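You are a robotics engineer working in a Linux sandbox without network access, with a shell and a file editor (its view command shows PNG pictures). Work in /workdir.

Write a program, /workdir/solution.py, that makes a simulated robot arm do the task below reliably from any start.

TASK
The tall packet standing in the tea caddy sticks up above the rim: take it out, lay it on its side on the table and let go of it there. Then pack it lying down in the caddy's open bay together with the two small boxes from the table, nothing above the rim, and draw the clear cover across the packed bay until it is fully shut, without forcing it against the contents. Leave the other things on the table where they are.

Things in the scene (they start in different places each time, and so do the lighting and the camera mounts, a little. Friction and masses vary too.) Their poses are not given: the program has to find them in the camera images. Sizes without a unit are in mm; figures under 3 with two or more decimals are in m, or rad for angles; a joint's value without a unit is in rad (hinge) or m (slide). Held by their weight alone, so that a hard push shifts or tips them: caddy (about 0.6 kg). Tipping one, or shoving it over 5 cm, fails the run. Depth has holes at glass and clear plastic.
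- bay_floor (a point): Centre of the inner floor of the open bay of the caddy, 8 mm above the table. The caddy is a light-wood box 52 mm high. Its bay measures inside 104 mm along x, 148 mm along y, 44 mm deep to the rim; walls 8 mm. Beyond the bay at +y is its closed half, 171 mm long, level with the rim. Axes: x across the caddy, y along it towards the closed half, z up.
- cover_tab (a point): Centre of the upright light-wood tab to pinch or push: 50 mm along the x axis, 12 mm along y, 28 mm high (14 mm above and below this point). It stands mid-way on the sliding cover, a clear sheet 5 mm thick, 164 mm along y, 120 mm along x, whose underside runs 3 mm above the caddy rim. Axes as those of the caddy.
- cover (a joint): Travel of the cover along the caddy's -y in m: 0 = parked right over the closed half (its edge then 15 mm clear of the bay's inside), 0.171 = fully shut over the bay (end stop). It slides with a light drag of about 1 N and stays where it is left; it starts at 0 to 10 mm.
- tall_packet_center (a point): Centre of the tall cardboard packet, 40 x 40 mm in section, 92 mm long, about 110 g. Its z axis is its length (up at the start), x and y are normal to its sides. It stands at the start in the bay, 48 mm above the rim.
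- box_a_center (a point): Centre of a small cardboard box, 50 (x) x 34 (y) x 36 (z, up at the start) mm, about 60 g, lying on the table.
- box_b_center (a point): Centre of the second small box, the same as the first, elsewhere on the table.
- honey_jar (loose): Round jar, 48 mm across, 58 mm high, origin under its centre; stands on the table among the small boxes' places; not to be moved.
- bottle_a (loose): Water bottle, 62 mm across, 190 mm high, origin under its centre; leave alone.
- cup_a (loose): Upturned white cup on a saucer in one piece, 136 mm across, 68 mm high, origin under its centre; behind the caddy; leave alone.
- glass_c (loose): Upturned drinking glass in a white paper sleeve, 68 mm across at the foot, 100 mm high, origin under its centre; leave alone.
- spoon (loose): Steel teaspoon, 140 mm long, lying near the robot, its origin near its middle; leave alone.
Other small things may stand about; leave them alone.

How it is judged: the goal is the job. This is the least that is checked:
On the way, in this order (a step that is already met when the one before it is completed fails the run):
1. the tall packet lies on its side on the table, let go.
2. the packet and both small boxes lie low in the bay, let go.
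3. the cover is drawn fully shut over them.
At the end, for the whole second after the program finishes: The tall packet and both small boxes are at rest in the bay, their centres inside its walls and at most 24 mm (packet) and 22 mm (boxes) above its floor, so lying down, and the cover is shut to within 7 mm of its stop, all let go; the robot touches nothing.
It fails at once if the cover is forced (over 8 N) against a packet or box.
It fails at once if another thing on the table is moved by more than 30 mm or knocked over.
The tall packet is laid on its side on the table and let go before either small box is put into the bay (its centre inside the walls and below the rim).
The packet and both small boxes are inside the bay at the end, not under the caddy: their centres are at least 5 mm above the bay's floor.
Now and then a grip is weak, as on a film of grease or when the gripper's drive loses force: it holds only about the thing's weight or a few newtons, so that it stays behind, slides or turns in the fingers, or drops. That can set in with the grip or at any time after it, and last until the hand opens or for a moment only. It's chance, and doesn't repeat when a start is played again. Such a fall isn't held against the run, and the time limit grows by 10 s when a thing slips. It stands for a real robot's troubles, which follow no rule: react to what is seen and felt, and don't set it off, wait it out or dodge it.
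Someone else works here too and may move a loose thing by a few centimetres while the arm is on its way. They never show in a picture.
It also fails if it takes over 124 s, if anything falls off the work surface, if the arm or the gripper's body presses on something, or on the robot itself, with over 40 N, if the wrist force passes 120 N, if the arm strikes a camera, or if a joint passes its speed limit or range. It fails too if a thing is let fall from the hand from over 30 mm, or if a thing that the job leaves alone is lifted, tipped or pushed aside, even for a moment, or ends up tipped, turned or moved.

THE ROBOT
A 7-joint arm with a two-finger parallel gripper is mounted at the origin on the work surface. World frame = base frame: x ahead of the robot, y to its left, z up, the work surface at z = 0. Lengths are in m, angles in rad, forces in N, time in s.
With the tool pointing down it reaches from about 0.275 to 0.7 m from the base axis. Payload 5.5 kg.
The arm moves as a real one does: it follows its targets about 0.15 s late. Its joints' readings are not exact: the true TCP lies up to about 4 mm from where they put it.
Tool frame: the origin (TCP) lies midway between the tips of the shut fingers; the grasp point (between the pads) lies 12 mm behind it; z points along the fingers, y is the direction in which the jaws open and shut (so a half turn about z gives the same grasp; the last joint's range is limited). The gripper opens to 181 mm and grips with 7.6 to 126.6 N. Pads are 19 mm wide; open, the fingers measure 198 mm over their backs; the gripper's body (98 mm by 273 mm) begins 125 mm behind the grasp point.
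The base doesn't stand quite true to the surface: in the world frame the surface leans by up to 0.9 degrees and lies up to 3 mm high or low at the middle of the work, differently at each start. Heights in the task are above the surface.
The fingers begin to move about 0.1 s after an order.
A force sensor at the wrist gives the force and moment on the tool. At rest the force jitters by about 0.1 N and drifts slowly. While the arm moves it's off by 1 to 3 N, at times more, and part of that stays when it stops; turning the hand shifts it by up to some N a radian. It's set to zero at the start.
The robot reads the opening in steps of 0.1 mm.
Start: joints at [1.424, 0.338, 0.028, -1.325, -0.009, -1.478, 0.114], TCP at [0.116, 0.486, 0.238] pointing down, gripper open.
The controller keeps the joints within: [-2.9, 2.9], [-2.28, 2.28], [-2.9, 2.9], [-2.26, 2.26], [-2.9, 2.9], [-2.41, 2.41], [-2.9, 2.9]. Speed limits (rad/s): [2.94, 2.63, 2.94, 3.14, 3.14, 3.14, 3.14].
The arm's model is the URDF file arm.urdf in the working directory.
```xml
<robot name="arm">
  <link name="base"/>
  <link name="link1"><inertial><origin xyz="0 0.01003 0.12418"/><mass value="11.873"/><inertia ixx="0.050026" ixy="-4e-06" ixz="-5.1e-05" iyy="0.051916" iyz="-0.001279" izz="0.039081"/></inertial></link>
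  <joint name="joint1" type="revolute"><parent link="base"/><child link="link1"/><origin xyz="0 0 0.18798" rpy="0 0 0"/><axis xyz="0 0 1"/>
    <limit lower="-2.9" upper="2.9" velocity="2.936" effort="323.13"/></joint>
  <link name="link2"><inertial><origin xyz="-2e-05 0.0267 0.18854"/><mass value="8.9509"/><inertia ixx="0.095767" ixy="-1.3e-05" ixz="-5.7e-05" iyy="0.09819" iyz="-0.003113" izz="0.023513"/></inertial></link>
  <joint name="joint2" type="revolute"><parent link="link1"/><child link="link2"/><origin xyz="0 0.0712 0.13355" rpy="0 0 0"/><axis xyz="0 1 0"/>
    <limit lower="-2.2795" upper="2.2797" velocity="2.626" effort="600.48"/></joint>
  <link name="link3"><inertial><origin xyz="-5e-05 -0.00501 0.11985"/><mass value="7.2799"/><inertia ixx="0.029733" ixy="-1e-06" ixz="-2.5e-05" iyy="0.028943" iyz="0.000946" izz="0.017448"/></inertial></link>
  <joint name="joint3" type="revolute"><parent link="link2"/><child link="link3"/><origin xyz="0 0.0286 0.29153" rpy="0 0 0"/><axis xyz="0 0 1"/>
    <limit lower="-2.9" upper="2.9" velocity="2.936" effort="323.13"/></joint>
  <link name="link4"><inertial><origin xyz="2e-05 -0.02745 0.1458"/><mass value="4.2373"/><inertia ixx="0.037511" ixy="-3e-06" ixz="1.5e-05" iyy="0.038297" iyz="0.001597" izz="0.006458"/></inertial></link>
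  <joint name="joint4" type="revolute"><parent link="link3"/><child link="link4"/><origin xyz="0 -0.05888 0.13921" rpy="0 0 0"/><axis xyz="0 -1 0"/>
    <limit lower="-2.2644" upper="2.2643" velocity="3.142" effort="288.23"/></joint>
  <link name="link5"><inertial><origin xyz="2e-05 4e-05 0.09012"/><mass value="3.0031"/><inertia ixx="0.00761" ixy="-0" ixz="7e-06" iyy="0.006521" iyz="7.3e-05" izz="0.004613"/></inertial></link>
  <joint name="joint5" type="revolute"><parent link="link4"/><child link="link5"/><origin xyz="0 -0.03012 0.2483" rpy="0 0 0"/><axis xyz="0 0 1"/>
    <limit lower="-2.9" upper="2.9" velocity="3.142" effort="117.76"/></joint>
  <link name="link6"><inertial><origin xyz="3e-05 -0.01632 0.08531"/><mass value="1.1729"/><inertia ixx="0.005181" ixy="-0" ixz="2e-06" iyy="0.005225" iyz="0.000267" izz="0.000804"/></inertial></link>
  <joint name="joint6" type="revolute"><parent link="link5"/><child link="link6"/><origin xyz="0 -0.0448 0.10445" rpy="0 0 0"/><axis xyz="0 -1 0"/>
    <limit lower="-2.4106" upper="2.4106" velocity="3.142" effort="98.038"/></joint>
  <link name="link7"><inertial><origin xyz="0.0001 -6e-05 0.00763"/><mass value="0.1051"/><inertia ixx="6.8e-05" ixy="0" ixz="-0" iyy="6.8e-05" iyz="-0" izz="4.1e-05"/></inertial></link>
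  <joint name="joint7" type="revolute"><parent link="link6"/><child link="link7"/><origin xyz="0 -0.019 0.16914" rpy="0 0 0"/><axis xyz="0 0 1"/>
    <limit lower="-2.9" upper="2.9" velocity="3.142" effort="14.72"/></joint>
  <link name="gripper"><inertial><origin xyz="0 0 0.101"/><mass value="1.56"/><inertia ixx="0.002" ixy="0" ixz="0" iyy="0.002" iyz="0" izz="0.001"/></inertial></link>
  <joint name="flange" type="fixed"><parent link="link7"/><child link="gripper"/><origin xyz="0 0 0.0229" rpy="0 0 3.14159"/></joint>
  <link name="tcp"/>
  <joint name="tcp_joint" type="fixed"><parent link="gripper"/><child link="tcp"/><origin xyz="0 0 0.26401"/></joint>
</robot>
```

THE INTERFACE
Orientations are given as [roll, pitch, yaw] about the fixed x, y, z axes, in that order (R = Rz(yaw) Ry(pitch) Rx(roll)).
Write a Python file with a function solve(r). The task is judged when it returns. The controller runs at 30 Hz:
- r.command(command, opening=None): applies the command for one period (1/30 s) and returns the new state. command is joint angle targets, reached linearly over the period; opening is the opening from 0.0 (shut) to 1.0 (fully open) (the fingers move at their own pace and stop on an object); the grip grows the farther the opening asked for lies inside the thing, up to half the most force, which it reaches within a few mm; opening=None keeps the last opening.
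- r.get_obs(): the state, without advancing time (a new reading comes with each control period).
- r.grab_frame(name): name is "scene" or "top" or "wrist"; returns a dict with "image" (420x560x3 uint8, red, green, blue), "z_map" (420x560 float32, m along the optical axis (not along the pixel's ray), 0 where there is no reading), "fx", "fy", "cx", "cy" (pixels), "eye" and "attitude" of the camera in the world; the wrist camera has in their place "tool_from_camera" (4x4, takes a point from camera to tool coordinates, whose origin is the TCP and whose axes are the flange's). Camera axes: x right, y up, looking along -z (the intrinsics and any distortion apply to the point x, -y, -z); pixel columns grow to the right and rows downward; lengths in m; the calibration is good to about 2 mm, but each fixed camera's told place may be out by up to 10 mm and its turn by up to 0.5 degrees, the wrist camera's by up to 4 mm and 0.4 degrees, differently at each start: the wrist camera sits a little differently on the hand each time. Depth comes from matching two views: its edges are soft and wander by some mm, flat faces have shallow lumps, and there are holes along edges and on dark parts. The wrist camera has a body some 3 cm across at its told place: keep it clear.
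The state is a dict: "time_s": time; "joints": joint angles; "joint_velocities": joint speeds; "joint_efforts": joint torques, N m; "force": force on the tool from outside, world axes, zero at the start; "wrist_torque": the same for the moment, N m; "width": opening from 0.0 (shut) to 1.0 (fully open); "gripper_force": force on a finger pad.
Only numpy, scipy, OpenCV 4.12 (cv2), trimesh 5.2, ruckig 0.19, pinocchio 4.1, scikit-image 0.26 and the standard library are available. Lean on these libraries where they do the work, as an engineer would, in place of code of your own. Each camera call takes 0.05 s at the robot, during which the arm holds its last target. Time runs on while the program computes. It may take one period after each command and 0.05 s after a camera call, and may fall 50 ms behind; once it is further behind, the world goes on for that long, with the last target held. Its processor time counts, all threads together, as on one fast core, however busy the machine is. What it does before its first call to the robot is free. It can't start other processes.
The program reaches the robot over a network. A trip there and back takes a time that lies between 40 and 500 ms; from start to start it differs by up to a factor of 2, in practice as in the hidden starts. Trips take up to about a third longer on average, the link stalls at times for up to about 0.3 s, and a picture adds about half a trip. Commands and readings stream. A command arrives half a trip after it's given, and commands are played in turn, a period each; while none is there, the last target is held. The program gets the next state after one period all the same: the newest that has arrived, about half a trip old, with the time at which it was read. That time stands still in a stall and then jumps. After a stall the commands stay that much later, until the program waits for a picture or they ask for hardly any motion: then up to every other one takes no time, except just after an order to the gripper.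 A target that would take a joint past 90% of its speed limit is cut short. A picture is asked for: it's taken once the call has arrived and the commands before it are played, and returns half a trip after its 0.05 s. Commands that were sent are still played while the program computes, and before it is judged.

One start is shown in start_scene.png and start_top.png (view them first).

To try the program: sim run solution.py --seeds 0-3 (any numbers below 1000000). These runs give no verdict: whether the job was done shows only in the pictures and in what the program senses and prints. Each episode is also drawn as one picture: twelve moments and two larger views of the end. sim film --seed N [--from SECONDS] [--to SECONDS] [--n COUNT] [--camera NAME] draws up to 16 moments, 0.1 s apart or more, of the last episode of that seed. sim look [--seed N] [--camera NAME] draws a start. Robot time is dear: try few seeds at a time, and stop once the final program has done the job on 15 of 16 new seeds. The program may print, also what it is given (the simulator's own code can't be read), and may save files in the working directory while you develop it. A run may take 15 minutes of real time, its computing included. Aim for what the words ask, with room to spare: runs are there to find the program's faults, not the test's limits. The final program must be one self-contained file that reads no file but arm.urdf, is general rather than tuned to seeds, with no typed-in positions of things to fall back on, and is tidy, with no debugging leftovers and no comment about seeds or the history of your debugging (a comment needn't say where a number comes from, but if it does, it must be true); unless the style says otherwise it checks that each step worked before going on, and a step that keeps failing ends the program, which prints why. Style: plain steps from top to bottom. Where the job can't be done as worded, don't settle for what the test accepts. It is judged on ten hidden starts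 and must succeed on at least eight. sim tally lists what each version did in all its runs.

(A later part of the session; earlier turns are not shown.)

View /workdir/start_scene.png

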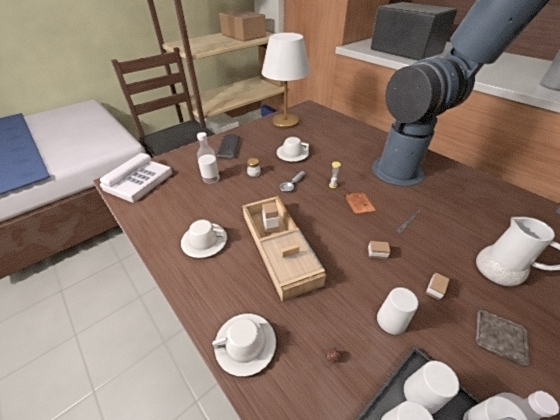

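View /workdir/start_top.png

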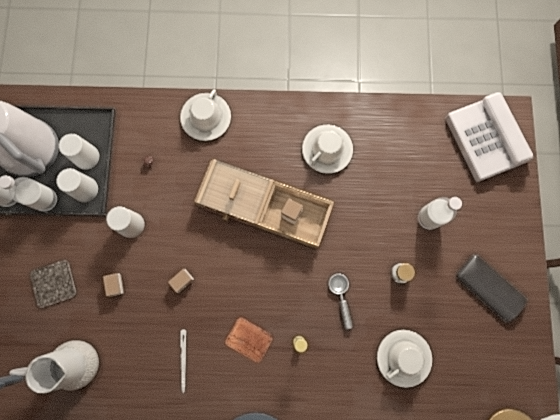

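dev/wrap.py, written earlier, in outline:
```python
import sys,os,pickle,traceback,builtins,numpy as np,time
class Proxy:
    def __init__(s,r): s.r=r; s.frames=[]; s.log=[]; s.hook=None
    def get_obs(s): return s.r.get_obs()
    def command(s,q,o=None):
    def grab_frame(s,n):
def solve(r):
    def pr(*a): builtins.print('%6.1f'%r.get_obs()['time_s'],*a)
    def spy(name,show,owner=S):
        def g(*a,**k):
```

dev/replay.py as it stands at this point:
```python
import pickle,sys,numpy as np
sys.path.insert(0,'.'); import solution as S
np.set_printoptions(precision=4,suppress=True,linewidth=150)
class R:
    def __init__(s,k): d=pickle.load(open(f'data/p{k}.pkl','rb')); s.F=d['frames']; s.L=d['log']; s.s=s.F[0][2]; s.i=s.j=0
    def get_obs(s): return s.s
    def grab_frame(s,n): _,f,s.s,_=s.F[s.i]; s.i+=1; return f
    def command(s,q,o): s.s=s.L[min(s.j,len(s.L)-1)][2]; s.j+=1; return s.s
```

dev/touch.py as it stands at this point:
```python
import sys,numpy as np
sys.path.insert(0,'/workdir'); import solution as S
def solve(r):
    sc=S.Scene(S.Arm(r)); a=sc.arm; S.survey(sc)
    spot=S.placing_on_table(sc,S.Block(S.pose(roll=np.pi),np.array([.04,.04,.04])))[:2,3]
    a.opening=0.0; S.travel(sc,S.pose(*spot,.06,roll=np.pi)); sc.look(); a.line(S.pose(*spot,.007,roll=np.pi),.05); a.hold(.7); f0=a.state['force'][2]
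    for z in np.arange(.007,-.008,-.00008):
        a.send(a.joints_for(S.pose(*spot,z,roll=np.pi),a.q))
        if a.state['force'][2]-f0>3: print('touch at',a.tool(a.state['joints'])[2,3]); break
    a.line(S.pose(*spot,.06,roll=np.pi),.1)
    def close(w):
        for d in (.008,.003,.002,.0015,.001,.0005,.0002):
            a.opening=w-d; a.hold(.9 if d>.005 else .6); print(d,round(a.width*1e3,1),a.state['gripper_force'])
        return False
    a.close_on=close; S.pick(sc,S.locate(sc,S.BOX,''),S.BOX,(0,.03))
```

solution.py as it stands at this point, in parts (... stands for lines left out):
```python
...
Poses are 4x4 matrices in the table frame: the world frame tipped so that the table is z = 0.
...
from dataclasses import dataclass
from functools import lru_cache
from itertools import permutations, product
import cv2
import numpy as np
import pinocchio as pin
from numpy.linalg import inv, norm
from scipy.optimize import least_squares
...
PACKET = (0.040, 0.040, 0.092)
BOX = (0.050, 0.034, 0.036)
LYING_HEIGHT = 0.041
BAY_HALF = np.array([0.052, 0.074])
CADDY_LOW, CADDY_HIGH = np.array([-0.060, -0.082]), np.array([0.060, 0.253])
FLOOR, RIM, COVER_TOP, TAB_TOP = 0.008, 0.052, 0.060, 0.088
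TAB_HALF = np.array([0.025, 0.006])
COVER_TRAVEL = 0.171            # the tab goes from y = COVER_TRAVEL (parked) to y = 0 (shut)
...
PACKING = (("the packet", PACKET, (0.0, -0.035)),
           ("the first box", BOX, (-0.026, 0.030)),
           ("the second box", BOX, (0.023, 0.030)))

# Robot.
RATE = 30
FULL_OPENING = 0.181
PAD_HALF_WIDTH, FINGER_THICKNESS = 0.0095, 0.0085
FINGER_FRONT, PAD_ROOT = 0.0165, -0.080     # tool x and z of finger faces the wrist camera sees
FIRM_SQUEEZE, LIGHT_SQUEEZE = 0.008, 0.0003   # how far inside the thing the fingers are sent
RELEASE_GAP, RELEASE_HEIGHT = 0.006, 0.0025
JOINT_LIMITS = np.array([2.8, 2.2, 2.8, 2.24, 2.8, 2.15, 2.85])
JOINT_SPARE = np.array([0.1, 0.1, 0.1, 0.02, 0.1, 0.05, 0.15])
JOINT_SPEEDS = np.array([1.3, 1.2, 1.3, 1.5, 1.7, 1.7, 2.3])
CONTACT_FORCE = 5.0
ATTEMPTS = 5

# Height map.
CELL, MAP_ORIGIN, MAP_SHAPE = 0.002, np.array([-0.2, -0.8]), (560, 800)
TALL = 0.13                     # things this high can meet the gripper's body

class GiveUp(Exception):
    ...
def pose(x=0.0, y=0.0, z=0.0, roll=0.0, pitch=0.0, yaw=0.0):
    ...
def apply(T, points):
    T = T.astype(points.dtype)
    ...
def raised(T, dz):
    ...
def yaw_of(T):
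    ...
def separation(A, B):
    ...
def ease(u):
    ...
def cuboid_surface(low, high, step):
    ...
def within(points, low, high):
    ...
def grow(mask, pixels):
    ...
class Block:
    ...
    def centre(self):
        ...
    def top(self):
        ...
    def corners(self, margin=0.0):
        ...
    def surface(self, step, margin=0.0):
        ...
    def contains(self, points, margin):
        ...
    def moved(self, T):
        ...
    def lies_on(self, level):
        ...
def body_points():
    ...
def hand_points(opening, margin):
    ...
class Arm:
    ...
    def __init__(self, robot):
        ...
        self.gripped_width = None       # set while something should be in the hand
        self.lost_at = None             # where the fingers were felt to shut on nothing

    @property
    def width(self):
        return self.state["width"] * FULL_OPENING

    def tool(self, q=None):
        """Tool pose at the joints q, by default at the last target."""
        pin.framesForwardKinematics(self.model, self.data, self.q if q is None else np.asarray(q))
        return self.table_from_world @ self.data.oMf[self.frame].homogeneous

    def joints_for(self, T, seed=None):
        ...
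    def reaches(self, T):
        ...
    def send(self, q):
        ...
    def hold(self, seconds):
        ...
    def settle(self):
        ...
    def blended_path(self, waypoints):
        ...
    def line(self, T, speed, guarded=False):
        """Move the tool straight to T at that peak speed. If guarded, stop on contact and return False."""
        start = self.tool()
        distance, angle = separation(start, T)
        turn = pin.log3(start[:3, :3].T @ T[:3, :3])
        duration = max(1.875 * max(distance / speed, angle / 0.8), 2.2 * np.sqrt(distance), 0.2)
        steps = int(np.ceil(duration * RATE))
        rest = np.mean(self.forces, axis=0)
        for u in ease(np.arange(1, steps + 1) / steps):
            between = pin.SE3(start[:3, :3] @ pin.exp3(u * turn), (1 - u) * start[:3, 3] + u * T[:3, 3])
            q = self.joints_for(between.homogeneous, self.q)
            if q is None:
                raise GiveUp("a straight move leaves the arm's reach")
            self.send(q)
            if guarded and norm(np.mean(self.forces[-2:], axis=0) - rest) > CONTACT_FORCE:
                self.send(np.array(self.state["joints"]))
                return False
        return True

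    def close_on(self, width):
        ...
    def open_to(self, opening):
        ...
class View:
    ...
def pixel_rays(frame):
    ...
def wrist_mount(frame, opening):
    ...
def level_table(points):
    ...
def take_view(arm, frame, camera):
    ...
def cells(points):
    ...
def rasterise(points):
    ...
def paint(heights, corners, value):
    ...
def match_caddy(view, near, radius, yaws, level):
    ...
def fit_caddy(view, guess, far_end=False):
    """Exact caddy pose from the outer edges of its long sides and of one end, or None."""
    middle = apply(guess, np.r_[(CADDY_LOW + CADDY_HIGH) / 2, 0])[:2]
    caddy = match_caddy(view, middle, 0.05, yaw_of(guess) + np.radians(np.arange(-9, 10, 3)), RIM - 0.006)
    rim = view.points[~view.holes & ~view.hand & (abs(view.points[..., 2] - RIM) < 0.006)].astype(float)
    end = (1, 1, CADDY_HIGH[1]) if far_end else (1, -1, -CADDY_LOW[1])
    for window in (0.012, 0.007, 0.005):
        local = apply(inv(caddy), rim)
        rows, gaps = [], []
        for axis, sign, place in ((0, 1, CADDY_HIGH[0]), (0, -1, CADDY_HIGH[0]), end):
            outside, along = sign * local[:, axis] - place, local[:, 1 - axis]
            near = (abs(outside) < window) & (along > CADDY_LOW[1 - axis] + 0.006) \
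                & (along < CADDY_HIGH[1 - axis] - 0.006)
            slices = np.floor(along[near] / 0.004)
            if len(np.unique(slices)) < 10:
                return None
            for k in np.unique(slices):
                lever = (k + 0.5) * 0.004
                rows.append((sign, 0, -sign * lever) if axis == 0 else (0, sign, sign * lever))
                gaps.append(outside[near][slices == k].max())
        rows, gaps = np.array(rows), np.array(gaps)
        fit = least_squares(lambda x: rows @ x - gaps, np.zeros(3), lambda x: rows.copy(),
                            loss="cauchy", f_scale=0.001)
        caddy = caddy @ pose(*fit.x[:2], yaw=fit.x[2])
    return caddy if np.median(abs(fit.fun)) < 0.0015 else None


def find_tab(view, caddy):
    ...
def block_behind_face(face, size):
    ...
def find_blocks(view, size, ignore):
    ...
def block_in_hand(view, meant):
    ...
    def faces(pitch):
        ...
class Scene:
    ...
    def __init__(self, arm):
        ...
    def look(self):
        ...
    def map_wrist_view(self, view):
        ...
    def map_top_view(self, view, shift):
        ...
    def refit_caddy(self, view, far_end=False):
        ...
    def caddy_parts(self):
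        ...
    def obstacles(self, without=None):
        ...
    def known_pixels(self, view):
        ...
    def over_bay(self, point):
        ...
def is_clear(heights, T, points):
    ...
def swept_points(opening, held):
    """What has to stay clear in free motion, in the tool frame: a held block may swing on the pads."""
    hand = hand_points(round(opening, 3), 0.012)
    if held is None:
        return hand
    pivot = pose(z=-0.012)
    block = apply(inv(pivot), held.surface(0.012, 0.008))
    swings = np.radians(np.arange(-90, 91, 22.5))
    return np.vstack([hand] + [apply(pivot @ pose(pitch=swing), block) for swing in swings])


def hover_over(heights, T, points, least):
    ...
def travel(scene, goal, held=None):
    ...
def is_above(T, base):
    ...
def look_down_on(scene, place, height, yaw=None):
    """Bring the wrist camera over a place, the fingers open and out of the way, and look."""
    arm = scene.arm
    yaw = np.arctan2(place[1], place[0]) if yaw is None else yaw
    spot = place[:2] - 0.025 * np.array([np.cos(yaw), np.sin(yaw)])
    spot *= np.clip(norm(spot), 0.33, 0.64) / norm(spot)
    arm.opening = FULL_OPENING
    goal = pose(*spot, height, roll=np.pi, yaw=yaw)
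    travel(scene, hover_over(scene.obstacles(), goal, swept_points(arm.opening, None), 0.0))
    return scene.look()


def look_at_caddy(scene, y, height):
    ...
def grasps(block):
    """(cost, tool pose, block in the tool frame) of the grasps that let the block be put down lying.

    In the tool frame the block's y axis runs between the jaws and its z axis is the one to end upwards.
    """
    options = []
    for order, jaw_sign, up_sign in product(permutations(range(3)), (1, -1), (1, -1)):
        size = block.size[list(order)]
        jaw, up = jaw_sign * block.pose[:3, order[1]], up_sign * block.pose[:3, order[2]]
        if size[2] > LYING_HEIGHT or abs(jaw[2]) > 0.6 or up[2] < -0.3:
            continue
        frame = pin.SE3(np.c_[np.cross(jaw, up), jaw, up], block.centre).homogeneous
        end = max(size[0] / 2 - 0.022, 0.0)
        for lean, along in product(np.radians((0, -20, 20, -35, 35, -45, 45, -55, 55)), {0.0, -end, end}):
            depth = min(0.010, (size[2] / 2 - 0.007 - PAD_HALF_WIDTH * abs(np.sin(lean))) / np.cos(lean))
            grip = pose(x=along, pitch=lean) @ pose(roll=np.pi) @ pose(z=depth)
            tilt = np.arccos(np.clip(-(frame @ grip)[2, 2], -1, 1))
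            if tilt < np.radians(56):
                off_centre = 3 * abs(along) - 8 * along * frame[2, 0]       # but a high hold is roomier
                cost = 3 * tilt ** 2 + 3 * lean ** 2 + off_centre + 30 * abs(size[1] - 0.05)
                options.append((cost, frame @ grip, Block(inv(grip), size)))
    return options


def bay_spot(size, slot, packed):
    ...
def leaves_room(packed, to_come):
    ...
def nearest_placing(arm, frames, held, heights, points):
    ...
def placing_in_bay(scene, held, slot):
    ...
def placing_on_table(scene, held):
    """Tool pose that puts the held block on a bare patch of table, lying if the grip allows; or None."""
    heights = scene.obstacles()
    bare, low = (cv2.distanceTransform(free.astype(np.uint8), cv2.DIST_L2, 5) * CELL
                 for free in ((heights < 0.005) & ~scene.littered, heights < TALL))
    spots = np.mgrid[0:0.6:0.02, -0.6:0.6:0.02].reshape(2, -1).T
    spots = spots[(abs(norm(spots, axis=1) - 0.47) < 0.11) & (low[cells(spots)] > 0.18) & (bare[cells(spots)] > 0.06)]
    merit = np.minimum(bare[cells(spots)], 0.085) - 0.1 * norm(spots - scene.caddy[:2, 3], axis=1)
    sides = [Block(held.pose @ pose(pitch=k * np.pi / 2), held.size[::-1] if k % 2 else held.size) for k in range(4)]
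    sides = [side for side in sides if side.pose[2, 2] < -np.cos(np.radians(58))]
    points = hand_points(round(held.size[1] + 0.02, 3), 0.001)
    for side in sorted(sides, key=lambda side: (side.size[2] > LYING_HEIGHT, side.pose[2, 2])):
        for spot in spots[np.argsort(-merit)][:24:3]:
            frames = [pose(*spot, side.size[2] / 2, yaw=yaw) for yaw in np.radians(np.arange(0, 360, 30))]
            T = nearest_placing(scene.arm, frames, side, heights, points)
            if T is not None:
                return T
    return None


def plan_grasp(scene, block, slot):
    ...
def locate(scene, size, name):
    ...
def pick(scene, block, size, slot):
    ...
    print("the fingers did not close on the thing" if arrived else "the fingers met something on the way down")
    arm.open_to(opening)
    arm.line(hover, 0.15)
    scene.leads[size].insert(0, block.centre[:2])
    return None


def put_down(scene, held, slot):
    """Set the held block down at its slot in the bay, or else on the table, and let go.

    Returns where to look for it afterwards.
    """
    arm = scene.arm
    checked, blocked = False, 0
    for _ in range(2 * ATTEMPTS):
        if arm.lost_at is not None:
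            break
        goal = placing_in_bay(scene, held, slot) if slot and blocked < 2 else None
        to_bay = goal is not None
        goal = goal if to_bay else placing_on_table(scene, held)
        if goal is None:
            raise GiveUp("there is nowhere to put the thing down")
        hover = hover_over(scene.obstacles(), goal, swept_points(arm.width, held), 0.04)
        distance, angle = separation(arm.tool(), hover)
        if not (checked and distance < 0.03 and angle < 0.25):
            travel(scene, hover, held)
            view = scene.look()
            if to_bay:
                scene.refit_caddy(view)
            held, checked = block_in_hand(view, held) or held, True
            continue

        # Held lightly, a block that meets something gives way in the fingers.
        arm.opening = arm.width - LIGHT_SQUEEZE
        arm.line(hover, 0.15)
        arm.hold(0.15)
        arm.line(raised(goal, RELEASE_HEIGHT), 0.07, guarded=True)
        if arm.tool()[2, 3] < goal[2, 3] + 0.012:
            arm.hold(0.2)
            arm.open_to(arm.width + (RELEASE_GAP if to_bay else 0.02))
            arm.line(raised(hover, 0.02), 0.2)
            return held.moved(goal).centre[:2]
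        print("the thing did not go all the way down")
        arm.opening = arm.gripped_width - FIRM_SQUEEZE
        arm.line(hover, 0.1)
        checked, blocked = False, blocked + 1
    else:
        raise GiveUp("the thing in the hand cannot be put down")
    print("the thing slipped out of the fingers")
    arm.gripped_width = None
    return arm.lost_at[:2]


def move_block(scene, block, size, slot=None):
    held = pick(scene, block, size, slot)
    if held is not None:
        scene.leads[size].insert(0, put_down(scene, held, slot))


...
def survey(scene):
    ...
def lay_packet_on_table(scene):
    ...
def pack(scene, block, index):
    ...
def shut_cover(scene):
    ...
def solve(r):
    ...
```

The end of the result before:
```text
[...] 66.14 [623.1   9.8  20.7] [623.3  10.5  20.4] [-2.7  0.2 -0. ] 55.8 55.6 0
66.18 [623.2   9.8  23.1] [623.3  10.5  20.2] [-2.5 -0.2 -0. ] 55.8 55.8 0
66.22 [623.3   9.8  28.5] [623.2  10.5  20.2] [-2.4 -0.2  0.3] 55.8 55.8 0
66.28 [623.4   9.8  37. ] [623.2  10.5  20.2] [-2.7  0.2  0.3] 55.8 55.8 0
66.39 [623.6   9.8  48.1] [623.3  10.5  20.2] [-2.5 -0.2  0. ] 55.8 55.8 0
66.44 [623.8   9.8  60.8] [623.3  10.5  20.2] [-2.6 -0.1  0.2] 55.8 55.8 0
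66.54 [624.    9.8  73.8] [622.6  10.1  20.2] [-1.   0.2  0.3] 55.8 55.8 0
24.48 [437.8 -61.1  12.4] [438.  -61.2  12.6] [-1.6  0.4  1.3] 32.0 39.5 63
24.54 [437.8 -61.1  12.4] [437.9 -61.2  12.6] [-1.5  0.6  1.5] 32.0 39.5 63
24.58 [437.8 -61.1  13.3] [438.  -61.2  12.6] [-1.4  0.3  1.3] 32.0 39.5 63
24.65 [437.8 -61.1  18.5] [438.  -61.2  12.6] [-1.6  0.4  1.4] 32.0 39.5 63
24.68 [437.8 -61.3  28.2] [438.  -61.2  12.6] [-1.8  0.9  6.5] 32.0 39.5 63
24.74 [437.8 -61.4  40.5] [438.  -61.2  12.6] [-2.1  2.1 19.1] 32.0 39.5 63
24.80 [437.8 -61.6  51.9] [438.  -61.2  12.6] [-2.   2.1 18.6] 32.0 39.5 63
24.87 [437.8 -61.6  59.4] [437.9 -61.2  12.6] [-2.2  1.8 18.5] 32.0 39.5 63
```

```bash
cd /workdir; python - <<'E'
s=open('solution.py').read()
def rep(a,b):
    global s
    assert a in s,a
    s=s.replace(a,b)
rep("0.008, 0.0003 ","0.008, 0.0001 ")
rep("0.006, 0.0025","0.006, 0.0035")
rep('''        rows, gaps = [], []
        for axis''','''        rows, gaps = [], []
        for axis''')
rep('''            if len(np.unique(slices)) < 10:
                return None
''','')
rep('''        rows, gaps = np.array(rows), np.array(gaps)
''','''        rows, gaps = np.array(rows).reshape(-1, 3), np.array(gaps)
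        if (np.count_nonzero(rows[:, :2], axis=0) < (25, 10)).any():
            return None
''')
open('solution.py','w').write(s)
import pickle,numpy as np
for k in range(4,9):
    L=pickle.load(open(f'data/p{k}.pkl','rb'))['log']
    print(k,[(round(s['time_s'],1),round(s['gripper_force'])) for i,(q,o,s) in enumerate(L) if i>30 and i%3==0 and all(abs(L[j][1]-o)<1e-9 for j in range(i-30,i)) and s['width']-o>.02 and o<.28 and s['gripper_force']<50])
E
cat > dev/inj.py <<'E'
import sys,json,numpy as np
sys.path.insert(0,'/workdir/dev'); import wrap
# plan: list of [grip number, periods after grip, kind, periods]
def make(plan):
    def inject(p,box,pr,S):
        st={'n':0,'t':0,'held':False}
        def hook(q,o):
            a=box['sc'].arm; h=a.gripped_width is not None
            if h and not st['held']: st['n']+=1; st['t']=0; st['w']=a.gripped_width
            st['held']=h; st['t']+=1
            for n,t,kind,d in plan:
                if h and n==st['n'] and t<=st['t']<t+d:
                    if st['t']==t: pr('INJECT',kind,a.tool()[:3,3])
                    o=(st['w']+(.01 if kind=='drop' else .0012))/.181
            return q,o
        p.hook=hook
    def solve(r): wrap.INJECT=inject; wrap.solve(r)
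    return solve
E
mk(){ printf "import sys\nsys.path.insert(0,'/workdir/dev'); import inj\nsolve=inj.make($2)\n" > dev/$1.py; }
mk i1 "[[1,12,'drop',14],[3,55,'drop',14]]"; mk i2 "[[1,70,'drop',14],[4,75,'drop',14]]"; mk i3 "[[1,50,'loose',3],[3,30,'loose',3]]"
sim run dev/i1.py --seeds 5 > o1 & sim run dev/i2.py --seeds 6 > o2 & sim run dev/i3.py --seeds 7 > o3 & wait; cat o1 o2 o3 | grep -v fit_caddy.\\[
```

```text
4 [(67.7, 0)]
5 [(59.6, 0)]
6 [(59.8, 0)]
7 [(62.5, 0)]
8 [(52.3, 9)]
seed 5: stopped at 38.82 s: the force at the wrist passed 120 N (38.82 s, 0.78 s of it while the program computed)
  peaks (forces smoothed over 0.04 s; joint_speed as a share of its limit): {'wrist_N': 121.48, 'joint_speed': 0.72}
  printed:
       3.4    wrist_mount [-1.7739 -0.3302 -0.4321]
       4.8    find_blocks f2 [600.2 -48.3  53.5] cad[-14.  -10.9] yaw49 sz[40. 40. 92.] nz1.00
       4.8    plan_grasp [ 0.42 -0.57 -0.71] open 0.08 [0.092 0.04  0.04 ]
       7.3    find_blocks f3 [598.6 -48.4  53.5] cad[-15.5 -11.4] yaw52 sz[40. 40. 92.] nz1.00
       7.4    plan_grasp [ 0.45 -0.54 -0.71] open 0.08 [0.092 0.04  0.04 ]
       9.6    close_on True 39.6 F62
      10.0 INJECT drop [ 0.6026 -0.0532  0.1145]
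      13.0    block_in_hand f4 none
      13.0 the thing slipped out of the fingers
      15.0    find_blocks f5 [594.6 -54.3  53.5] cad[-18.5 -17.8] yaw47 sz[40. 40. 92.] nz1.00
      15.0    plan_grasp [ 0.4  -0.59 -0.71] open 0.08 [0.092 0.04  0.04 ]
      17.6    find_blocks f6 [592.1 -55.   53.5] cad[-20.8 -19. ] yaw48 sz[40. 40. 92.] nz1.00
      17.6    plan_grasp [ 0.41 -0.58 -0.71] open 0.08 [0.092 0.04  0.04 ]
      19.6    close_on True 39.5 F63
      23.0    block_in_hand f7 d[ 1.2  0.  -0.4] ang 0.5 [0.092 0.04  0.04 ]
      28.8    find_blocks f8 [459.8 -40.6  19.8] cad[-153.1  -33.6] yaw102 sz[92. 40. 40.] nz1.00
      28.8 the packet lies on the table
      28.8    plan_grasp [-0.  0. -1.] open 0.08 [0.092 0.04  0.04 ]
      31.0    find_blocks f9 [459.  -40.8  19.8] cad[-153.8  -33.9] yaw100 sz[92. 40. 40.] nz1.00
      31.0    plan_grasp [-0.  0. -1.] open 0.08 [0.092 0.04  0.04 ]
      33.1    close_on True 39.5 F63
      35.0 INJECT drop [ 0.6062 -0.0742  0.1495]
      36.3    block_in_hand f10 none
seed 5 drawn, picture: /workdir/pics/film_14_5.png
1 run
seed 6: stopped at 50.83 s: the force at the wrist passed 120 N (50.83 s, 0.88 s of it while the program computed)
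  peaks (forces smoothed over 0.04 s; joint_speed as a share of its limit): {'wrist_N': 125.2, 'joint_speed': 0.72}
  printed:
       3.2    wrist_mount [ 1.5773 -0.644   1.8177]
       4.5    find_blocks f2 [619.6 -92.9  54. ] cad[19.1  5.6] yaw77 sz[40. 40. 92.] nz1.00
       4.5    plan_grasp [ 0.28  0.65 -0.71] open 0.08 [0.092 0.04  0.04 ]
       6.9    find_blocks f3 [618.6 -96.6  54. ] cad[18.7  1.8] yaw78 sz[40. 40. 92.] nz1.00
       6.9    plan_grasp [ 0.26  0.66 -0.71] open 0.08 [0.092 0.04  0.04 ]
       9.0    close_on True 39.8 F62
      11.2 INJECT drop [ 0.464  -0.1205  0.1537]
      12.9    block_in_hand f4 none
      12.9 the thing slipped out of the fingers
      14.9    find_blocks f5 [ 454.6 -103.6   20.1] cad[-141.5  -33.5] yaw11 sz[40. 92. 40.] nz1.00
      14.9 the packet lies on the table
      14.9    plan_grasp [-0. -0. -1.] open 0.08 [0.092 0.04  0.04 ]
      16.8    find_blocks f6 [ 454.9 -104.9   20. ] cad[-141.1  -34.7] yaw100 sz[92. 40. 40.] nz1.00
      16.8    plan_grasp [-0.  0. -1.] open 0.08 [0.092 0.04  0.04 ]
      18.9    close_on True 39.5 F63
      21.8    block_in_hand f7 d[-0.   0.  -0.7] ang 0.0 [0.092 0.04  0.04 ]
      26.6    find_blocks f8 [ 595.1 -130.6   28. ] cad[  2.5 -35.2] yaw90 sz[40. 92. 40.] nz1.00
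      26.6 the packet lies in the bay
      28.6    find_blocks f9 [398.6 221.   18. ] cad[-251.   277.8] yaw78 sz[50. 34. 36.] nz1.00 | [380.5 332.1  17.8] cad[-287.8  384.2] yaw62 sz[50. 34. 36.] nz1.00
      28.6    plan_grasp [-0. -0. -1.] open 0.09 [0.034 0.05  0.036]
      30.5    find_blocks f10 [381.7 329.3  17.9] cad[-286.1  381.7] yaw64 sz[50. 34. 36.] nz1.00 | [399.3 218.6  18. ] cad[-249.9  275.5] yaw73 sz[50. 34. 36.] nz1.00
      30.5    plan_grasp [-0. -0. -1.] open 0.09 [0.034 0.05  0.036]
      32.6    close_on True 49.6 F63
      35.5    block_in_hand f11 d[-0.5  0.  -1.2] ang 0.5 [0.034 0.05  0.036]
      40.3    find_blocks f12 [579.4 -63.4  26. ] cad[-26.5  27.8] yaw88 sz[50. 34. 36.] nz1.00
      40.3 the first box lies in the bay
      42.1    find_blocks f13 [397.4 219.9  18. ] cad[-255.1  275.1] yaw74 sz[50. 34. 36.] nz1.00
      42.2    plan_grasp [-0. -0. -1.] open 0.09 [0.034 0.05  0.036]
      43.9    find_blocks f14 [400.6 217.9  17.9] cad[-251.6  273.7] yaw72 sz[50. 34. 36.] nz1.00
      43.9    plan_grasp [-0. -0. -1.] open 0.09 [0.034 0.05  0.036]
      46.0    close_on True 49.5 F63
      48.9    block_in_hand f15 d[-1.4 -0.   0.1] ang 0.5 [0.034 0.05  0.036]
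      48.9 INJECT drop [ 0.629  -0.0703  0.0766]
seed 6 drawn, picture: /workdir/pics/film_12_6.png
1 run
seed 7: ran (87.23 s, 1.33 s of it while the program computed)
  peaks (forces smoothed over 0.04 s; joint_speed as a share of its limit): {'wrist_N': 3.42, 'joint_speed': 0.72}
  printed:
       3.5    wrist_mount [1.2586 1.499  1.0653]
       5.0    find_blocks f2 [603.5  -8.7  53.6] cad[-5.2 20.4] yaw28 sz[40. 40. 92.] nz1.00
       5.0    plan_grasp [ 0.18 -0.68 -0.71] open 0.08 [0.092 0.04  0.04 ]
       7.6    find_blocks f3 [603.5  -6.3  53.5] cad[-5.8 22.7] yaw28 sz[40. 40. 92.] nz1.00
       7.6    plan_grasp [ 0.18 -0.68 -0.71] open 0.08 [0.092 0.04  0.04 ]
       9.8    close_on True 39.5 F63
      11.4 INJECT loose [0.5587 0.0167 0.1537]
      14.1    block_in_hand f4 d[ 1.3 -0.   1.2] ang 0.0 [0.092 0.04  0.04 ]
      15.9    block_in_hand f5 d[ 0.2 -0.   0.3] ang 0.5 [0.092 0.04  0.04 ]
      17.7    block_in_hand f6 d[-0.2  0.  -0.2] ang 0.0 [0.092 0.04  0.04 ]
      23.9    find_blocks f7 [460.    0.9  19.9] cad[-146.9   -4.3] yaw42 sz[40. 92. 40.] nz1.00
      23.9 the packet lies on the table
      24.0    plan_grasp [-0. -0. -1.] open 0.08 [0.092 0.04  0.04 ]
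      25.9    find_blocks f8 [456.6  -0.5  19.8] cad[-149.9   -6.4] yaw43 sz[40. 92. 40.] nz1.00
      26.0    plan_grasp [-0. -0. -1.] open 0.08 [0.092 0.04  0.04 ]
      28.2    close_on True 39.5 F63
      31.0    block_in_hand f9 d[ 2.2  0.  -1.4] ang 0.5 [0.092 0.04  0.04 ]
      36.4    find_blocks f10 [595.1 -64.7  27.9] cad[  0.4 -36.1] yaw90 sz[40. 92. 40.] nz1.00
      36.4 the packet lies in the bay
      38.5    find_blocks f11 [428.5 359.8  17.8] cad[-261.7  337. ] yaw24 sz[50. 34. 36.] nz1.00
      38.5    plan_grasp [ 0.  0. -1.] open 0.09 [0.034 0.05  0.036]
      40.7    find_blocks f12 [430.2 358.4  17.8] cad[-259.7  336.1] yaw23 sz[50. 34. 36.] nz1.00
      40.7    plan_grasp [ 0.  0. -1.] open 0.09 [0.034 0.05  0.036]
      43.1    close_on True 49.5 F63
      44.1 INJECT loose [0.4476 0.3393 0.1378]
      46.2    block_in_hand f13 none
      46.2 the thing slipped out of the fingers
      48.3    find_blocks f14 [439.7 292.2  17.8] cad[-238.3  274.5] yaw89 sz[34. 50. 36.] nz1.00
      48.4    plan_grasp [ 0. -0. -1.] open 0.09 [0.034 0.05  0.036]
      50.2    find_blocks f15 [439.2 290.9  17.8] cad[-238.5  273.2] yaw89 sz[34. 50. 36.] nz1.00
      50.2    plan_grasp [ 0. -0. -1.] open 0.09 [0.034 0.05  0.036]
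      52.4    close_on True 49.5 F63
      55.3    block_in_hand f16 d[ 2.3  0.  -1.3] ang 0.5 [0.034 0.05  0.036]
      60.5    find_blocks f17 [585.5   5.2  25.7] cad[-27.3  29.4] yaw88 sz[50. 34. 36.] nz1.00
      60.5 the first box lies in the bay
      62.5    find_blocks f18 [ 446.7 -339.4   17.8] cad[ -80.3 -338.3] yaw63 sz[34. 50. 36.] nz1.00
      62.5    plan_grasp [-0. -0. -1.] open 0.074 [0.05  0.034 0.036]
      64.1    find_blocks f19 [ 448.6 -341.4   17.8] cad[ -78.  -339.8] yaw65 sz[34. 50. 36.] nz1.00
      64.1    plan_grasp [-0. -0. -1.] open 0.074 [0.05  0.034 0.036]
      66.4    close_on True 33.4 F63
      69.3    block_in_hand f20 d[-0.6 -0.   0.1] ang 0.0 [0.05  0.034 0.036]
      74.7    find_blocks f21 [631.3  -6.8  25.7] cad[22.2 29.4] yaw89 sz[34. 50. 36.] nz1.00
      74.7 the second box lies in the bay
      85.7 the cover is shut, 0.6 mm from its stop
      85.7 saved 9
seed 7 drawn, picture: /workdir/pics/film_13_7.png
1 run
```

```bash
cd /workdir; python - <<'E'
s=open('solution.py').read()
def rep(a,b):
    global s
    assert a in s,a
    s=s.replace(a,b)
rep("0.008, 0.0001 ","0.008, 0.0006 ")
rep('''    def tool(self, q=None):''','''    @property
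    def grip_is_empty(self):
        """The fingers should be on something but have reached their target without force."""
        return bool(self.gripped_width) and self.state["gripper_force"] < 0.2 and self.width < self.opening + 2e-4

    def tool(self, q=None):''')
rep('''If guarded, stop on contact and return False."""''','''If guarded, stop and return False on
        contact or when the grip is lost."""''')
rep('''            if guarded and norm(np.mean(self.forces[-2:], axis=0) - rest) > CONTACT_FORCE:
''','''            touching = norm(np.mean(self.forces[-2:], axis=0) - rest) > CONTACT_FORCE
            if guarded and (touching or self.grip_is_empty):
''')
rep('''    hand = hand_points(round(opening, 3), 0.012)
    if held is None:
        return hand
''','''    hand = hand_points(round(opening, 3), 0.012)
    if held is None:
        jaws = cuboid_surface((-0.02, -opening / 2, 0.0), (0.02, opening / 2, 0.012), 0.012)
        return np.vstack([hand, jaws])
''')
rep('''    """What has to stay clear in free motion, in the tool frame: a held block may swing on the pads."""''',
'''    """What has to stay clear in free motion, in the tool frame: the hand, and either the gap that the
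    fingers move in or the held block, which may swing on the pads."""''')
rep('''    arm.opening = FULL_OPENING
    goal = pose(*spot, height, roll=np.pi, yaw=yaw)
    travel(scene, hover_over(scene.obstacles(), goal, swept_points(arm.opening, None), 0.0))
''','''    heights, points = scene.obstacles(), swept_points(FULL_OPENING, None)
    if not is_clear(heights, arm.tool(), points):
        arm.line(hover_over(heights, arm.tool(), points, 0.0), 0.25)
    arm.opening = FULL_OPENING
    travel(scene, hover_over(heights, pose(*spot, height, roll=np.pi, yaw=yaw), points, 0.0))
''')
rep('''        for lean, along in product(np.radians((0, -20, 20, -35, 35, -45, 45, -55, 55)), {0.0, -end, end}):
            depth = min(0.010, (size[2] / 2 - 0.007 - PAD_HALF_WIDTH * abs(np.sin(lean))) / np.cos(lean))
            grip = pose(x=along, pitch=lean) @ pose(roll=np.pi) @ pose(z=depth)
''','''        for lean, along, shallow in product(LEANS, {0.0, -end, end}, (0.0, 0.013)):
            depth = min(0.010, (size[2] / 2 - 0.007 - PAD_HALF_WIDTH * abs(np.sin(lean))) / np.cos(lean))
            grip = pose(x=along, pitch=lean) @ pose(roll=np.pi) @ pose(z=depth - shallow)
''')
rep("+ off_centre + 30 *","+ off_centre + 60 * shallow + 30 *")
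rep("CONTACT_FORCE = 5.0","LEANS = np.radians((0, -20, 20, -35, 35, -45, 45, -55, 55))    # of the tool against a held block\nCONTACT_FORCE = 5.0")
rep('''    sides = [Block(held.pose @''','''    merit += 0.02 * (norm(spots - held.moved(scene.arm.tool()).centre[:2], axis=1) < 0.012)     # already there
    sides = [Block(held.pose @''')
a=s.index("def put_down"); b=s.index("def move_block")
s=s[:a]+'''def put_down(scene, held, size, slot):
    """Set the held block down at its slot in the bay, or else on the table, and let go.

    Returns where to look for it afterwards.
    """
    arm = scene.arm
    thickness = min(size, key=lambda side: abs(side - arm.gripped_width))
    checked, troubles = False, 0
    for _ in range(3 * ATTEMPTS):
        if arm.lost_at is not None:
            print("the thing slipped out of the fingers")
            arm.gripped_width = None
            return arm.lost_at[:2]
        goal = placing_in_bay(scene, held, slot) if slot and troubles < 2 else None
        to_bay = goal is not None
        goal = goal if to_bay else placing_on_table(scene, held)
        if goal is None:
            raise GiveUp("there is nowhere to put the thing down")

        # From above the goal, see how the block really sits in the hand, and aim again.
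        hover = hover_over(scene.obstacles(), goal, swept_points(arm.width, held), 0.085 if to_bay else 0.04)
        distance, angle = separation(arm.tool(), hover)
        if not (checked and distance < 0.03 and angle < 0.25):
            travel(scene, hover, held)
            if arm.lost_at is None:
                view = scene.look()
                seen = block_in_hand(view, held)
                held = seen or held
                checked = not to_bay or (seen is not None and scene.refit_caddy(view))
                troubles += not checked
            continue

        # Held lightly, a block that meets something gives way in the fingers.
        arm.opening = thickness - LIGHT_SQUEEZE
        arm.line(hover, 0.15)
        arm.hold(0.15)
        arm.line(raised(goal, RELEASE_HEIGHT), 0.07, guarded=True)
        if arm.tool()[2, 3] < goal[2, 3] + 0.012:
            arm.hold(0.2)
            arm.open_to(thickness + (RELEASE_GAP if to_bay else 0.02))
            arm.line(raised(hover, 0.01), 0.2)
            return held.moved(goal).centre[:2]
        print("the thing did not go all the way down")
        arm.opening = thickness - FIRM_SQUEEZE
        arm.line(hover, 0.1)
        checked, troubles = False, troubles + 1
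    raise GiveUp("the thing in the hand cannot be put down")


'''+s[b:]
rep("put_down(scene, held, slot))","put_down(scene, held, size, slot))")
open('solution.py','w').write(s)
E
sed -i "s/(.01 if kind=='drop' else .0012)/(.003 if kind=='drop' else .0012)/" dev/inj.py
mk(){ printf "import sys\nsys.path.insert(0,'/workdir/dev'); import inj\nsolve=inj.make($2)\n" > dev/$1.py; }
mk i1 "[[2,55,'drop',7],[4,100,'drop',7]]"; mk i2 "[[1,32,'drop',7],[5,62,'drop',7]]"; mk i3 "[[1,75,'loose',5],[3,62,'drop',7]]"
sim run dev/i1.py --seeds 5 > o1 & sim run dev/i2.py --seeds 6 > o2 & sim run dev/i3.py --seeds 8 > o3 & wait; cat o1 o2 o3 | grep -v fit_caddy.\\[
```

```text
seed 5: ran (85.01 s, 1.71 s of it while the program computed)
  peaks (forces smoothed over 0.04 s; joint_speed as a share of its limit): {'wrist_N': 36.9, 'joint_speed': 0.71}
  printed:
       3.4    wrist_mount [-1.6363 -0.3783 -0.8016]
       4.7    find_blocks f2 [600.5 -48.2  53.5] cad[-14.1 -11.1] yaw49 sz[40. 40. 92.] nz1.00
       4.7    plan_grasp [ 0.42 -0.57 -0.71] open 0.08 [0.092 0.04  0.04 ]
       7.4    find_blocks f3 [598.2 -49.1  53.6] cad[-16.2 -12.4] yaw51 sz[40. 40. 92.] nz1.00
       7.4    plan_grasp [ 0.44 -0.55 -0.71] open 0.08 [0.092 0.04  0.04 ]
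       9.6    close_on True 39.9 F20
      12.9    block_in_hand f4 d[ 0.9 -0.   1.7] ang 2.0 [0.092 0.04  0.04 ]
      18.6    find_blocks f5 [458.6 -38.9  19.8] cad[-154.8  -31.9] yaw102 sz[92. 40. 40.] nz1.00
      18.6 the packet lies on the table
      18.7    plan_grasp [-0.  0. -1.] open 0.08 [0.092 0.04  0.04 ]
      20.7    find_blocks f6 [459.1 -39.8  19.8] cad[-154.1  -32.8] yaw102 sz[92. 40. 40.] nz1.00
      20.7    plan_grasp [-0.  0. -1.] open 0.08 [0.092 0.04  0.04 ]
      22.8    close_on True 39.5 F63
      24.6 INJECT drop [ 0.6086 -0.0744  0.1198]
      25.6    block_in_hand f7 none
      25.7 the thing slipped out of the fingers
      26.9    find_blocks f8 [619.8 -57.9  27.9] cad[  7.3 -15.9] yaw90 sz[40. 92. 40.] nz1.00
      26.9    plan_grasp [-0. -0. -1.] open 0.08 [0.092 0.04  0.04 ]
      28.1    find_blocks f9 
      28.1 the thing is no longer where it was seen
      29.4    find_blocks f10 [620.  -57.9  27.9] cad[  7.6 -15.9] yaw90 sz[40. 92. 40.] nz1.00
      29.4    plan_grasp [-0. -0. -1.] open 0.08 [0.092 0.04  0.04 ]
      30.5    find_blocks f11 [620.7 -58.   27.9] cad[  8.2 -15.9] yaw89 sz[40. 92. 40.] nz1.00
      30.5    plan_grasp [-0. -0. -1.] open 0.08 [0.092 0.04  0.04 ]
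      32.7    close_on True 39.5 F47
      33.7 the thing slipped out of the fingers
      35.0    find_blocks f12 [618.4 -59.2  27.9] cad[  6.4 -17.8] yaw90 sz[40. 92. 40.] nz1.00
      35.0    plan_grasp [-0. -0. -1.] open 0.08 [0.092 0.04  0.04 ]
      36.1    find_blocks f13 [619.9 -59.6  27.9] cad[  7.9 -17.8] yaw89 sz[40. 92. 40.] nz1.00
      36.1    plan_grasp [-0. -0. -1.] open 0.08 [0.092 0.04  0.04 ]
      38.5    close_on True 39.5 F63
      40.1    block_in_hand f14 d[ 0.  -0.   0.7] ang 0.5 [0.092 0.04  0.04 ]
      42.2 INJECT drop [ 0.6107 -0.0738  0.03  ]
      45.5    find_blocks f15 [609.9 -72.8  27.8] cad[  0.4 -32.8] yaw90 sz[40. 92. 40.] nz1.00
      45.5 the packet lies in the bay
      47.2    find_blocks f16 [ 403.1 -308.2   17.8] cad[-150.5 -307.4] yaw57 sz[34. 50. 36.] nz1.00
      47.2    plan_grasp [ 0. -0. -1.] open 0.09 [0.034 0.05  0.036]
      49.2    find_blocks f17 [ 403.3 -307.    17.7] cad[-150.6 -306.2] yaw55 sz[34. 50. 36.] nz1.00
      49.2    plan_grasp [ 0. -0. -1.] open 0.09 [0.034 0.05  0.036]
      51.4    close_on True 49.5 F63
      53.9    block_in_hand f18 d[ 0.2  0.  -1.1] ang 0.5 [0.034 0.05  0.036]
      59.2    find_blocks f19 [597.8  -5.9  25.6] cad[-26.2  29.1] yaw90 sz[50. 34. 36.] nz1.00
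      59.2 the first box lies in the bay
      61.0    find_blocks f20 [410.8 219.   17.7] cad[-258.3  207.1] yaw74 sz[50. 34. 36.] nz1.00
      61.1    plan_grasp [-0. -0. -1.] open 0.09 [0.034 0.05  0.036]
      62.8    find_blocks f21 [412.7 217.1  17.7] cad[-256.   205.7] yaw74 sz[50. 34. 36.] nz1.00
      62.9    plan_grasp [-0. -0. -1.] open 0.09 [0.034 0.05  0.036]
      64.9    close_on True 49.5 F63
      67.4    block_in_hand f22 d[-0.3 -0.   0.3] ang 0.0 [0.034 0.05  0.036]
      72.8    find_blocks f23 [646.2 -20.1  25.8] cad[24.9 26.4] yaw90 sz[50. 34. 36.] nz1.00
      72.8 the second box lies in the bay
      83.5 the cover is shut, 1.6 mm from its stop
      83.5 saved 12
seed 5 drawn, picture: /workdir/pics/film_17_5.png
1 run
seed 6: ran (75.63 s, 1.36 s of it while the program computed)
  peaks (forces smoothed over 0.04 s; joint_speed as a share of its limit): {'wrist_N': 5.9, 'joint_speed': 0.72}
  printed:
       3.2    wrist_mount [ 1.5772 -0.644   1.8177]
       4.5    find_blocks f2 [619.9 -92.7  54.1] cad[19.4  5.9] yaw77 sz[40. 40. 92.] nz1.00
       4.5    plan_grasp [ 0.28  0.65 -0.71] open 0.08 [0.092 0.04  0.04 ]
       6.8    find_blocks f3 [618.8 -96.4  54.1] cad[19.  2.] yaw77 sz[40. 40. 92.] nz1.00
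       6.9    plan_grasp [ 0.27  0.65 -0.71] open 0.08 [0.092 0.04  0.04 ]
       9.0    close_on True 39.6 F63
      10.0 INJECT drop [ 0.6142 -0.094   0.1411]
      12.1 the thing slipped out of the fingers
      14.1    find_blocks f4 [579.3 -68.1  56.5] cad[-26.4  24.2] yaw79 sz[40. 92. 40.] nz0.74 | [582.3 -70.5  57.9] cad[-23.1  22.4] yaw79 sz[40. 40. 92.] nz0.66
      14.1    plan_grasp [-0.16 -0.12 -0.98] open 0.064 [0.092 0.04  0.04 ]
      15.4    find_blocks f5 [577.4 -67.1  56.1] cad[-28.5  24.9] yaw78 sz[40. 92. 40.] nz0.74
      15.4    plan_grasp [-0.16 -0.12 -0.98] open 0.064 [0.092 0.04  0.04 ]
      17.7    close_on True 39.5 F63
      20.9    block_in_hand f6 d[ 2.9  0.  -1.1] ang 0.5 [0.092 0.04  0.04 ]
      27.7    find_blocks f7 [439.1 -99.6  20. ] cad[-159.1  -31. ] yaw71 sz[92. 40. 40.] nz1.00
      27.7 the packet lies on the table
      27.7    plan_grasp [ 0. -0. -1.] open 0.08 [0.092 0.04  0.04 ]
      29.5    find_blocks f8 [438.7 -99.   20. ] cad[-159.6  -30.5] yaw70 sz[92. 40. 40.] nz1.00
      29.5    plan_grasp [ 0. -0. -1.] open 0.08 [0.092 0.04  0.04 ]
      31.7    close_on True 39.5 F63
      34.5    block_in_hand f9 d[-0.1  0.  -1.3] ang 0.5 [0.092 0.04  0.04 ]
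      39.7    find_blocks f10 [ 591.  -130.3   28.1] cad[  0.3 -35.4] yaw90 sz[40. 92. 40.] nz1.00
      39.7 the packet lies in the bay
      41.7    find_blocks f11 [397.8 220.7  17.9] cad[-252.8  275.1] yaw77 sz[50. 34. 36.] nz1.00 | [380.4 332.   17.9] cad[-289.9  381.5] yaw63 sz[50. 34. 36.] nz1.00
      41.8    plan_grasp [-0. -0. -1.] open 0.09 [0.034 0.05  0.036]
      43.6    find_blocks f12 [381.5 329.4  17.9] cad[-288.5  379.2] yaw63 sz[50. 34. 36.] nz1.00 | [399.2 218.2  18. ] cad[-251.1  273. ] yaw74 sz[50. 34. 36.] nz1.00
      43.6    plan_grasp [-0. -0. -1.] open 0.09 [0.034 0.05  0.036]
      45.8    close_on True 49.5 F63
      48.6    block_in_hand f13 d[-0.5  0.  -1.1] ang 0.0 [0.034 0.05  0.036]
      53.9    find_blocks f14 [575.8 -62.8  25.9] cad[-27.9  28.1] yaw89 sz[50. 34. 36.] nz1.00
      53.9 the first box lies in the bay
      55.8    find_blocks f15 [397.7 220.2  17.9] cad[-254.2  274.4] yaw72 sz[50. 34. 36.] nz1.00
      55.8    plan_grasp [-0. -0. -1.] open 0.09 [0.034 0.05  0.036]
      57.4    find_blocks f16 [400.1 218.1  17.9] cad[-251.4  272.8] yaw72 sz[50. 34. 36.] nz1.00
      57.4    plan_grasp [-0. -0. -1.] open 0.09 [0.034 0.05  0.036]
      59.5    close_on True 49.5 F63
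      61.5 INJECT drop [ 0.6263 -0.0701  0.101 ]
      62.2    block_in_hand f17 none
      62.4 the thing slipped out of the fingers
      63.6    find_blocks f18 [611.1 -87.8  26. ] cad[12.3 10. ] yaw93 sz[50. 34. 36.] nz1.00
      63.6 the second box lies in the bay
      74.2 the cover is shut, 0.5 mm from its stop
      74.2 saved 11
seed 6 drawn, picture: /workdir/pics/film_15_6.png
1 run
seed 8: ran (53.6 s, 1.35 s of it while the program computed)
  peaks (forces smoothed over 0.04 s; joint_speed as a share of its limit): {'wrist_N': 119.57, 'joint_speed': 0.69}
  printed:
       3.4    wrist_mount [ 2.6407  1.9126 -0.2858]
       4.7    find_blocks f2 [602.2 -30.1  54. ] cad[ 14.9 -10.2] yaw78 sz[40. 40. 92.] nz1.00
       4.7    plan_grasp [ 0.13  0.7  -0.71] open 0.08 [0.092 0.04  0.04 ]
       7.0    find_blocks f3 [603.  -30.3  54.1] cad[ 15.7 -10.5] yaw78 sz[40. 40. 92.] nz1.00
       7.0    plan_grasp [ 0.13  0.69 -0.71] open 0.08 [0.092 0.04  0.04 ]
       9.1    close_on True 39.5 F63
      11.6 INJECT loose [ 0.4514 -0.0192  0.1537]
      13.1    block_in_hand f4 none
      13.1 the thing slipped out of the fingers
      14.9    find_blocks f5 [496.1 -40.3  20. ] cad[-91.4 -18. ] yaw7 sz[40. 92. 40.] nz1.00
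      14.9 the packet lies on the table
      15.0    plan_grasp [-0. -0. -1.] open 0.08 [0.092 0.04  0.04 ]
      16.9    find_blocks f6 [497.9 -42.7  19.9] cad[-89.7 -20.4] yaw7 sz[40. 92. 40.] nz1.00
      16.9    plan_grasp [-0. -0. -1.] open 0.08 [0.092 0.04  0.04 ]
      18.1    find_blocks f7 [494.9 -40.7  20. ] cad[-92.6 -18.3] yaw6 sz[40. 92. 40.] nz1.00
      18.1    plan_grasp [-0. -0. -1.] open 0.047 [0.092 0.04  0.04 ]
      19.3    find_blocks f8 [495.8 -41.5  20. ] cad[-91.8 -19.1] yaw7 sz[40. 92. 40.] nz1.00
      19.3    plan_grasp [-0. -0. -1.] open 0.08 [0.092 0.04  0.04 ]
      20.5    find_blocks f9 [496.8 -41.5  20. ] cad[-90.7 -19.2] yaw7 sz[40. 92. 40.] nz1.00
      20.5 the thing is no longer where it was seen
      22.4    find_blocks f10 [497.6 -38.9  20. ] cad[-89.9 -16.6] yaw7 sz[40. 92. 40.] nz1.00
      22.4    plan_grasp [-0. -0. -1.] open 0.08 [0.092 0.04  0.04 ]
      24.3    find_blocks f11 [493.7 -41.8  20. ] cad[-93.9 -19.4] yaw6 sz[40. 92. 40.] nz1.00
      24.4    plan_grasp [-0. -0. -1.] open 0.047 [0.092 0.04  0.04 ]
      25.3    find_blocks f12 [496.2 -41.4  19.9] cad[-91.3 -19. ] yaw5 sz[40. 92. 40.] nz1.00
      25.4    plan_grasp [-0. -0. -1.] open 0.08 [0.092 0.04  0.04 ]
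      26.6    find_blocks f13 [496.4 -41.1  19.9] cad[-91.1 -18.7] yaw7 sz[40. 92. 40.] nz1.00
      26.6    plan_grasp [-0. -0. -1.] open 0.08 [0.092 0.04  0.04 ]
      28.6    close_on False 47.4 F63
      28.6 the fingers did not close on the thing
      31.7    find_blocks f14 [492.4 -37.8  20.1] cad[-95.1 -15.3] yaw5 sz[40. 92. 40.] nz1.00
      31.7    plan_grasp [-0. -0. -1.] open 0.047 [0.092 0.04  0.04 ]
      33.9    find_blocks f15 [491.2 -39.8  20. ] cad[-96.3 -17.3] yaw6 sz[40. 92. 40.] nz1.00
      33.9    plan_grasp [-0. -0. -1.] open 0.054 [0.092 0.04  0.04 ]
      35.0    line CONTACT short [ 0.5002 -0.5557 27.2465]
      35.0 the fingers met something on the way down
      37.5    find_blocks f16 [480.  -37.6  20.1] cad[-107.4  -14.8] yaw3 sz[40. 92. 40.] nz1.00
      37.5    plan_grasp [-0. -0. -1.] open 0.064 [0.092 0.04  0.04 ]
      39.4    find_blocks f17 [479.3 -38.   20. ] cad[-108.2  -15.3] yaw3 sz[40. 92. 40.] nz1.00
      39.4    plan_grasp [-0. -0. -1.] open 0.064 [0.092 0.04  0.04 ]
      41.3    close_on False 47.5 F63
      41.3 the fingers did not close on the thing
      44.5    find_blocks f18 [474.8 -35.7  20.1] cad[-112.7  -12.8] yaw3 sz[40. 92. 40.] nz1.00
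      44.6    plan_grasp [-0. -0. -1.] open 0.08 [0.092 0.04  0.04 ]
      46.6    find_blocks f19 [473.8 -38.8  20. ] cad[-113.7  -15.9] yaw2 sz[40. 92. 40.] nz1.00
      46.6    plan_grasp [-0. -0. -1.] open 0.08 [0.092 0.04  0.04 ]
      48.7    close_on False 47.5 F63
      48.7 the fingers did not close on the thing
      52.1    find_blocks f20 [469.6 -36.   20.1] cad[-117.8  -13. ] yaw2 sz[40. 92. 40.] nz1.00
      52.1 stopped: the packet will not lie in its place in the bay
      52.1 saved 10
seed 8 drawn, picture: /workdir/pics/film_16_8.png
1 run
```

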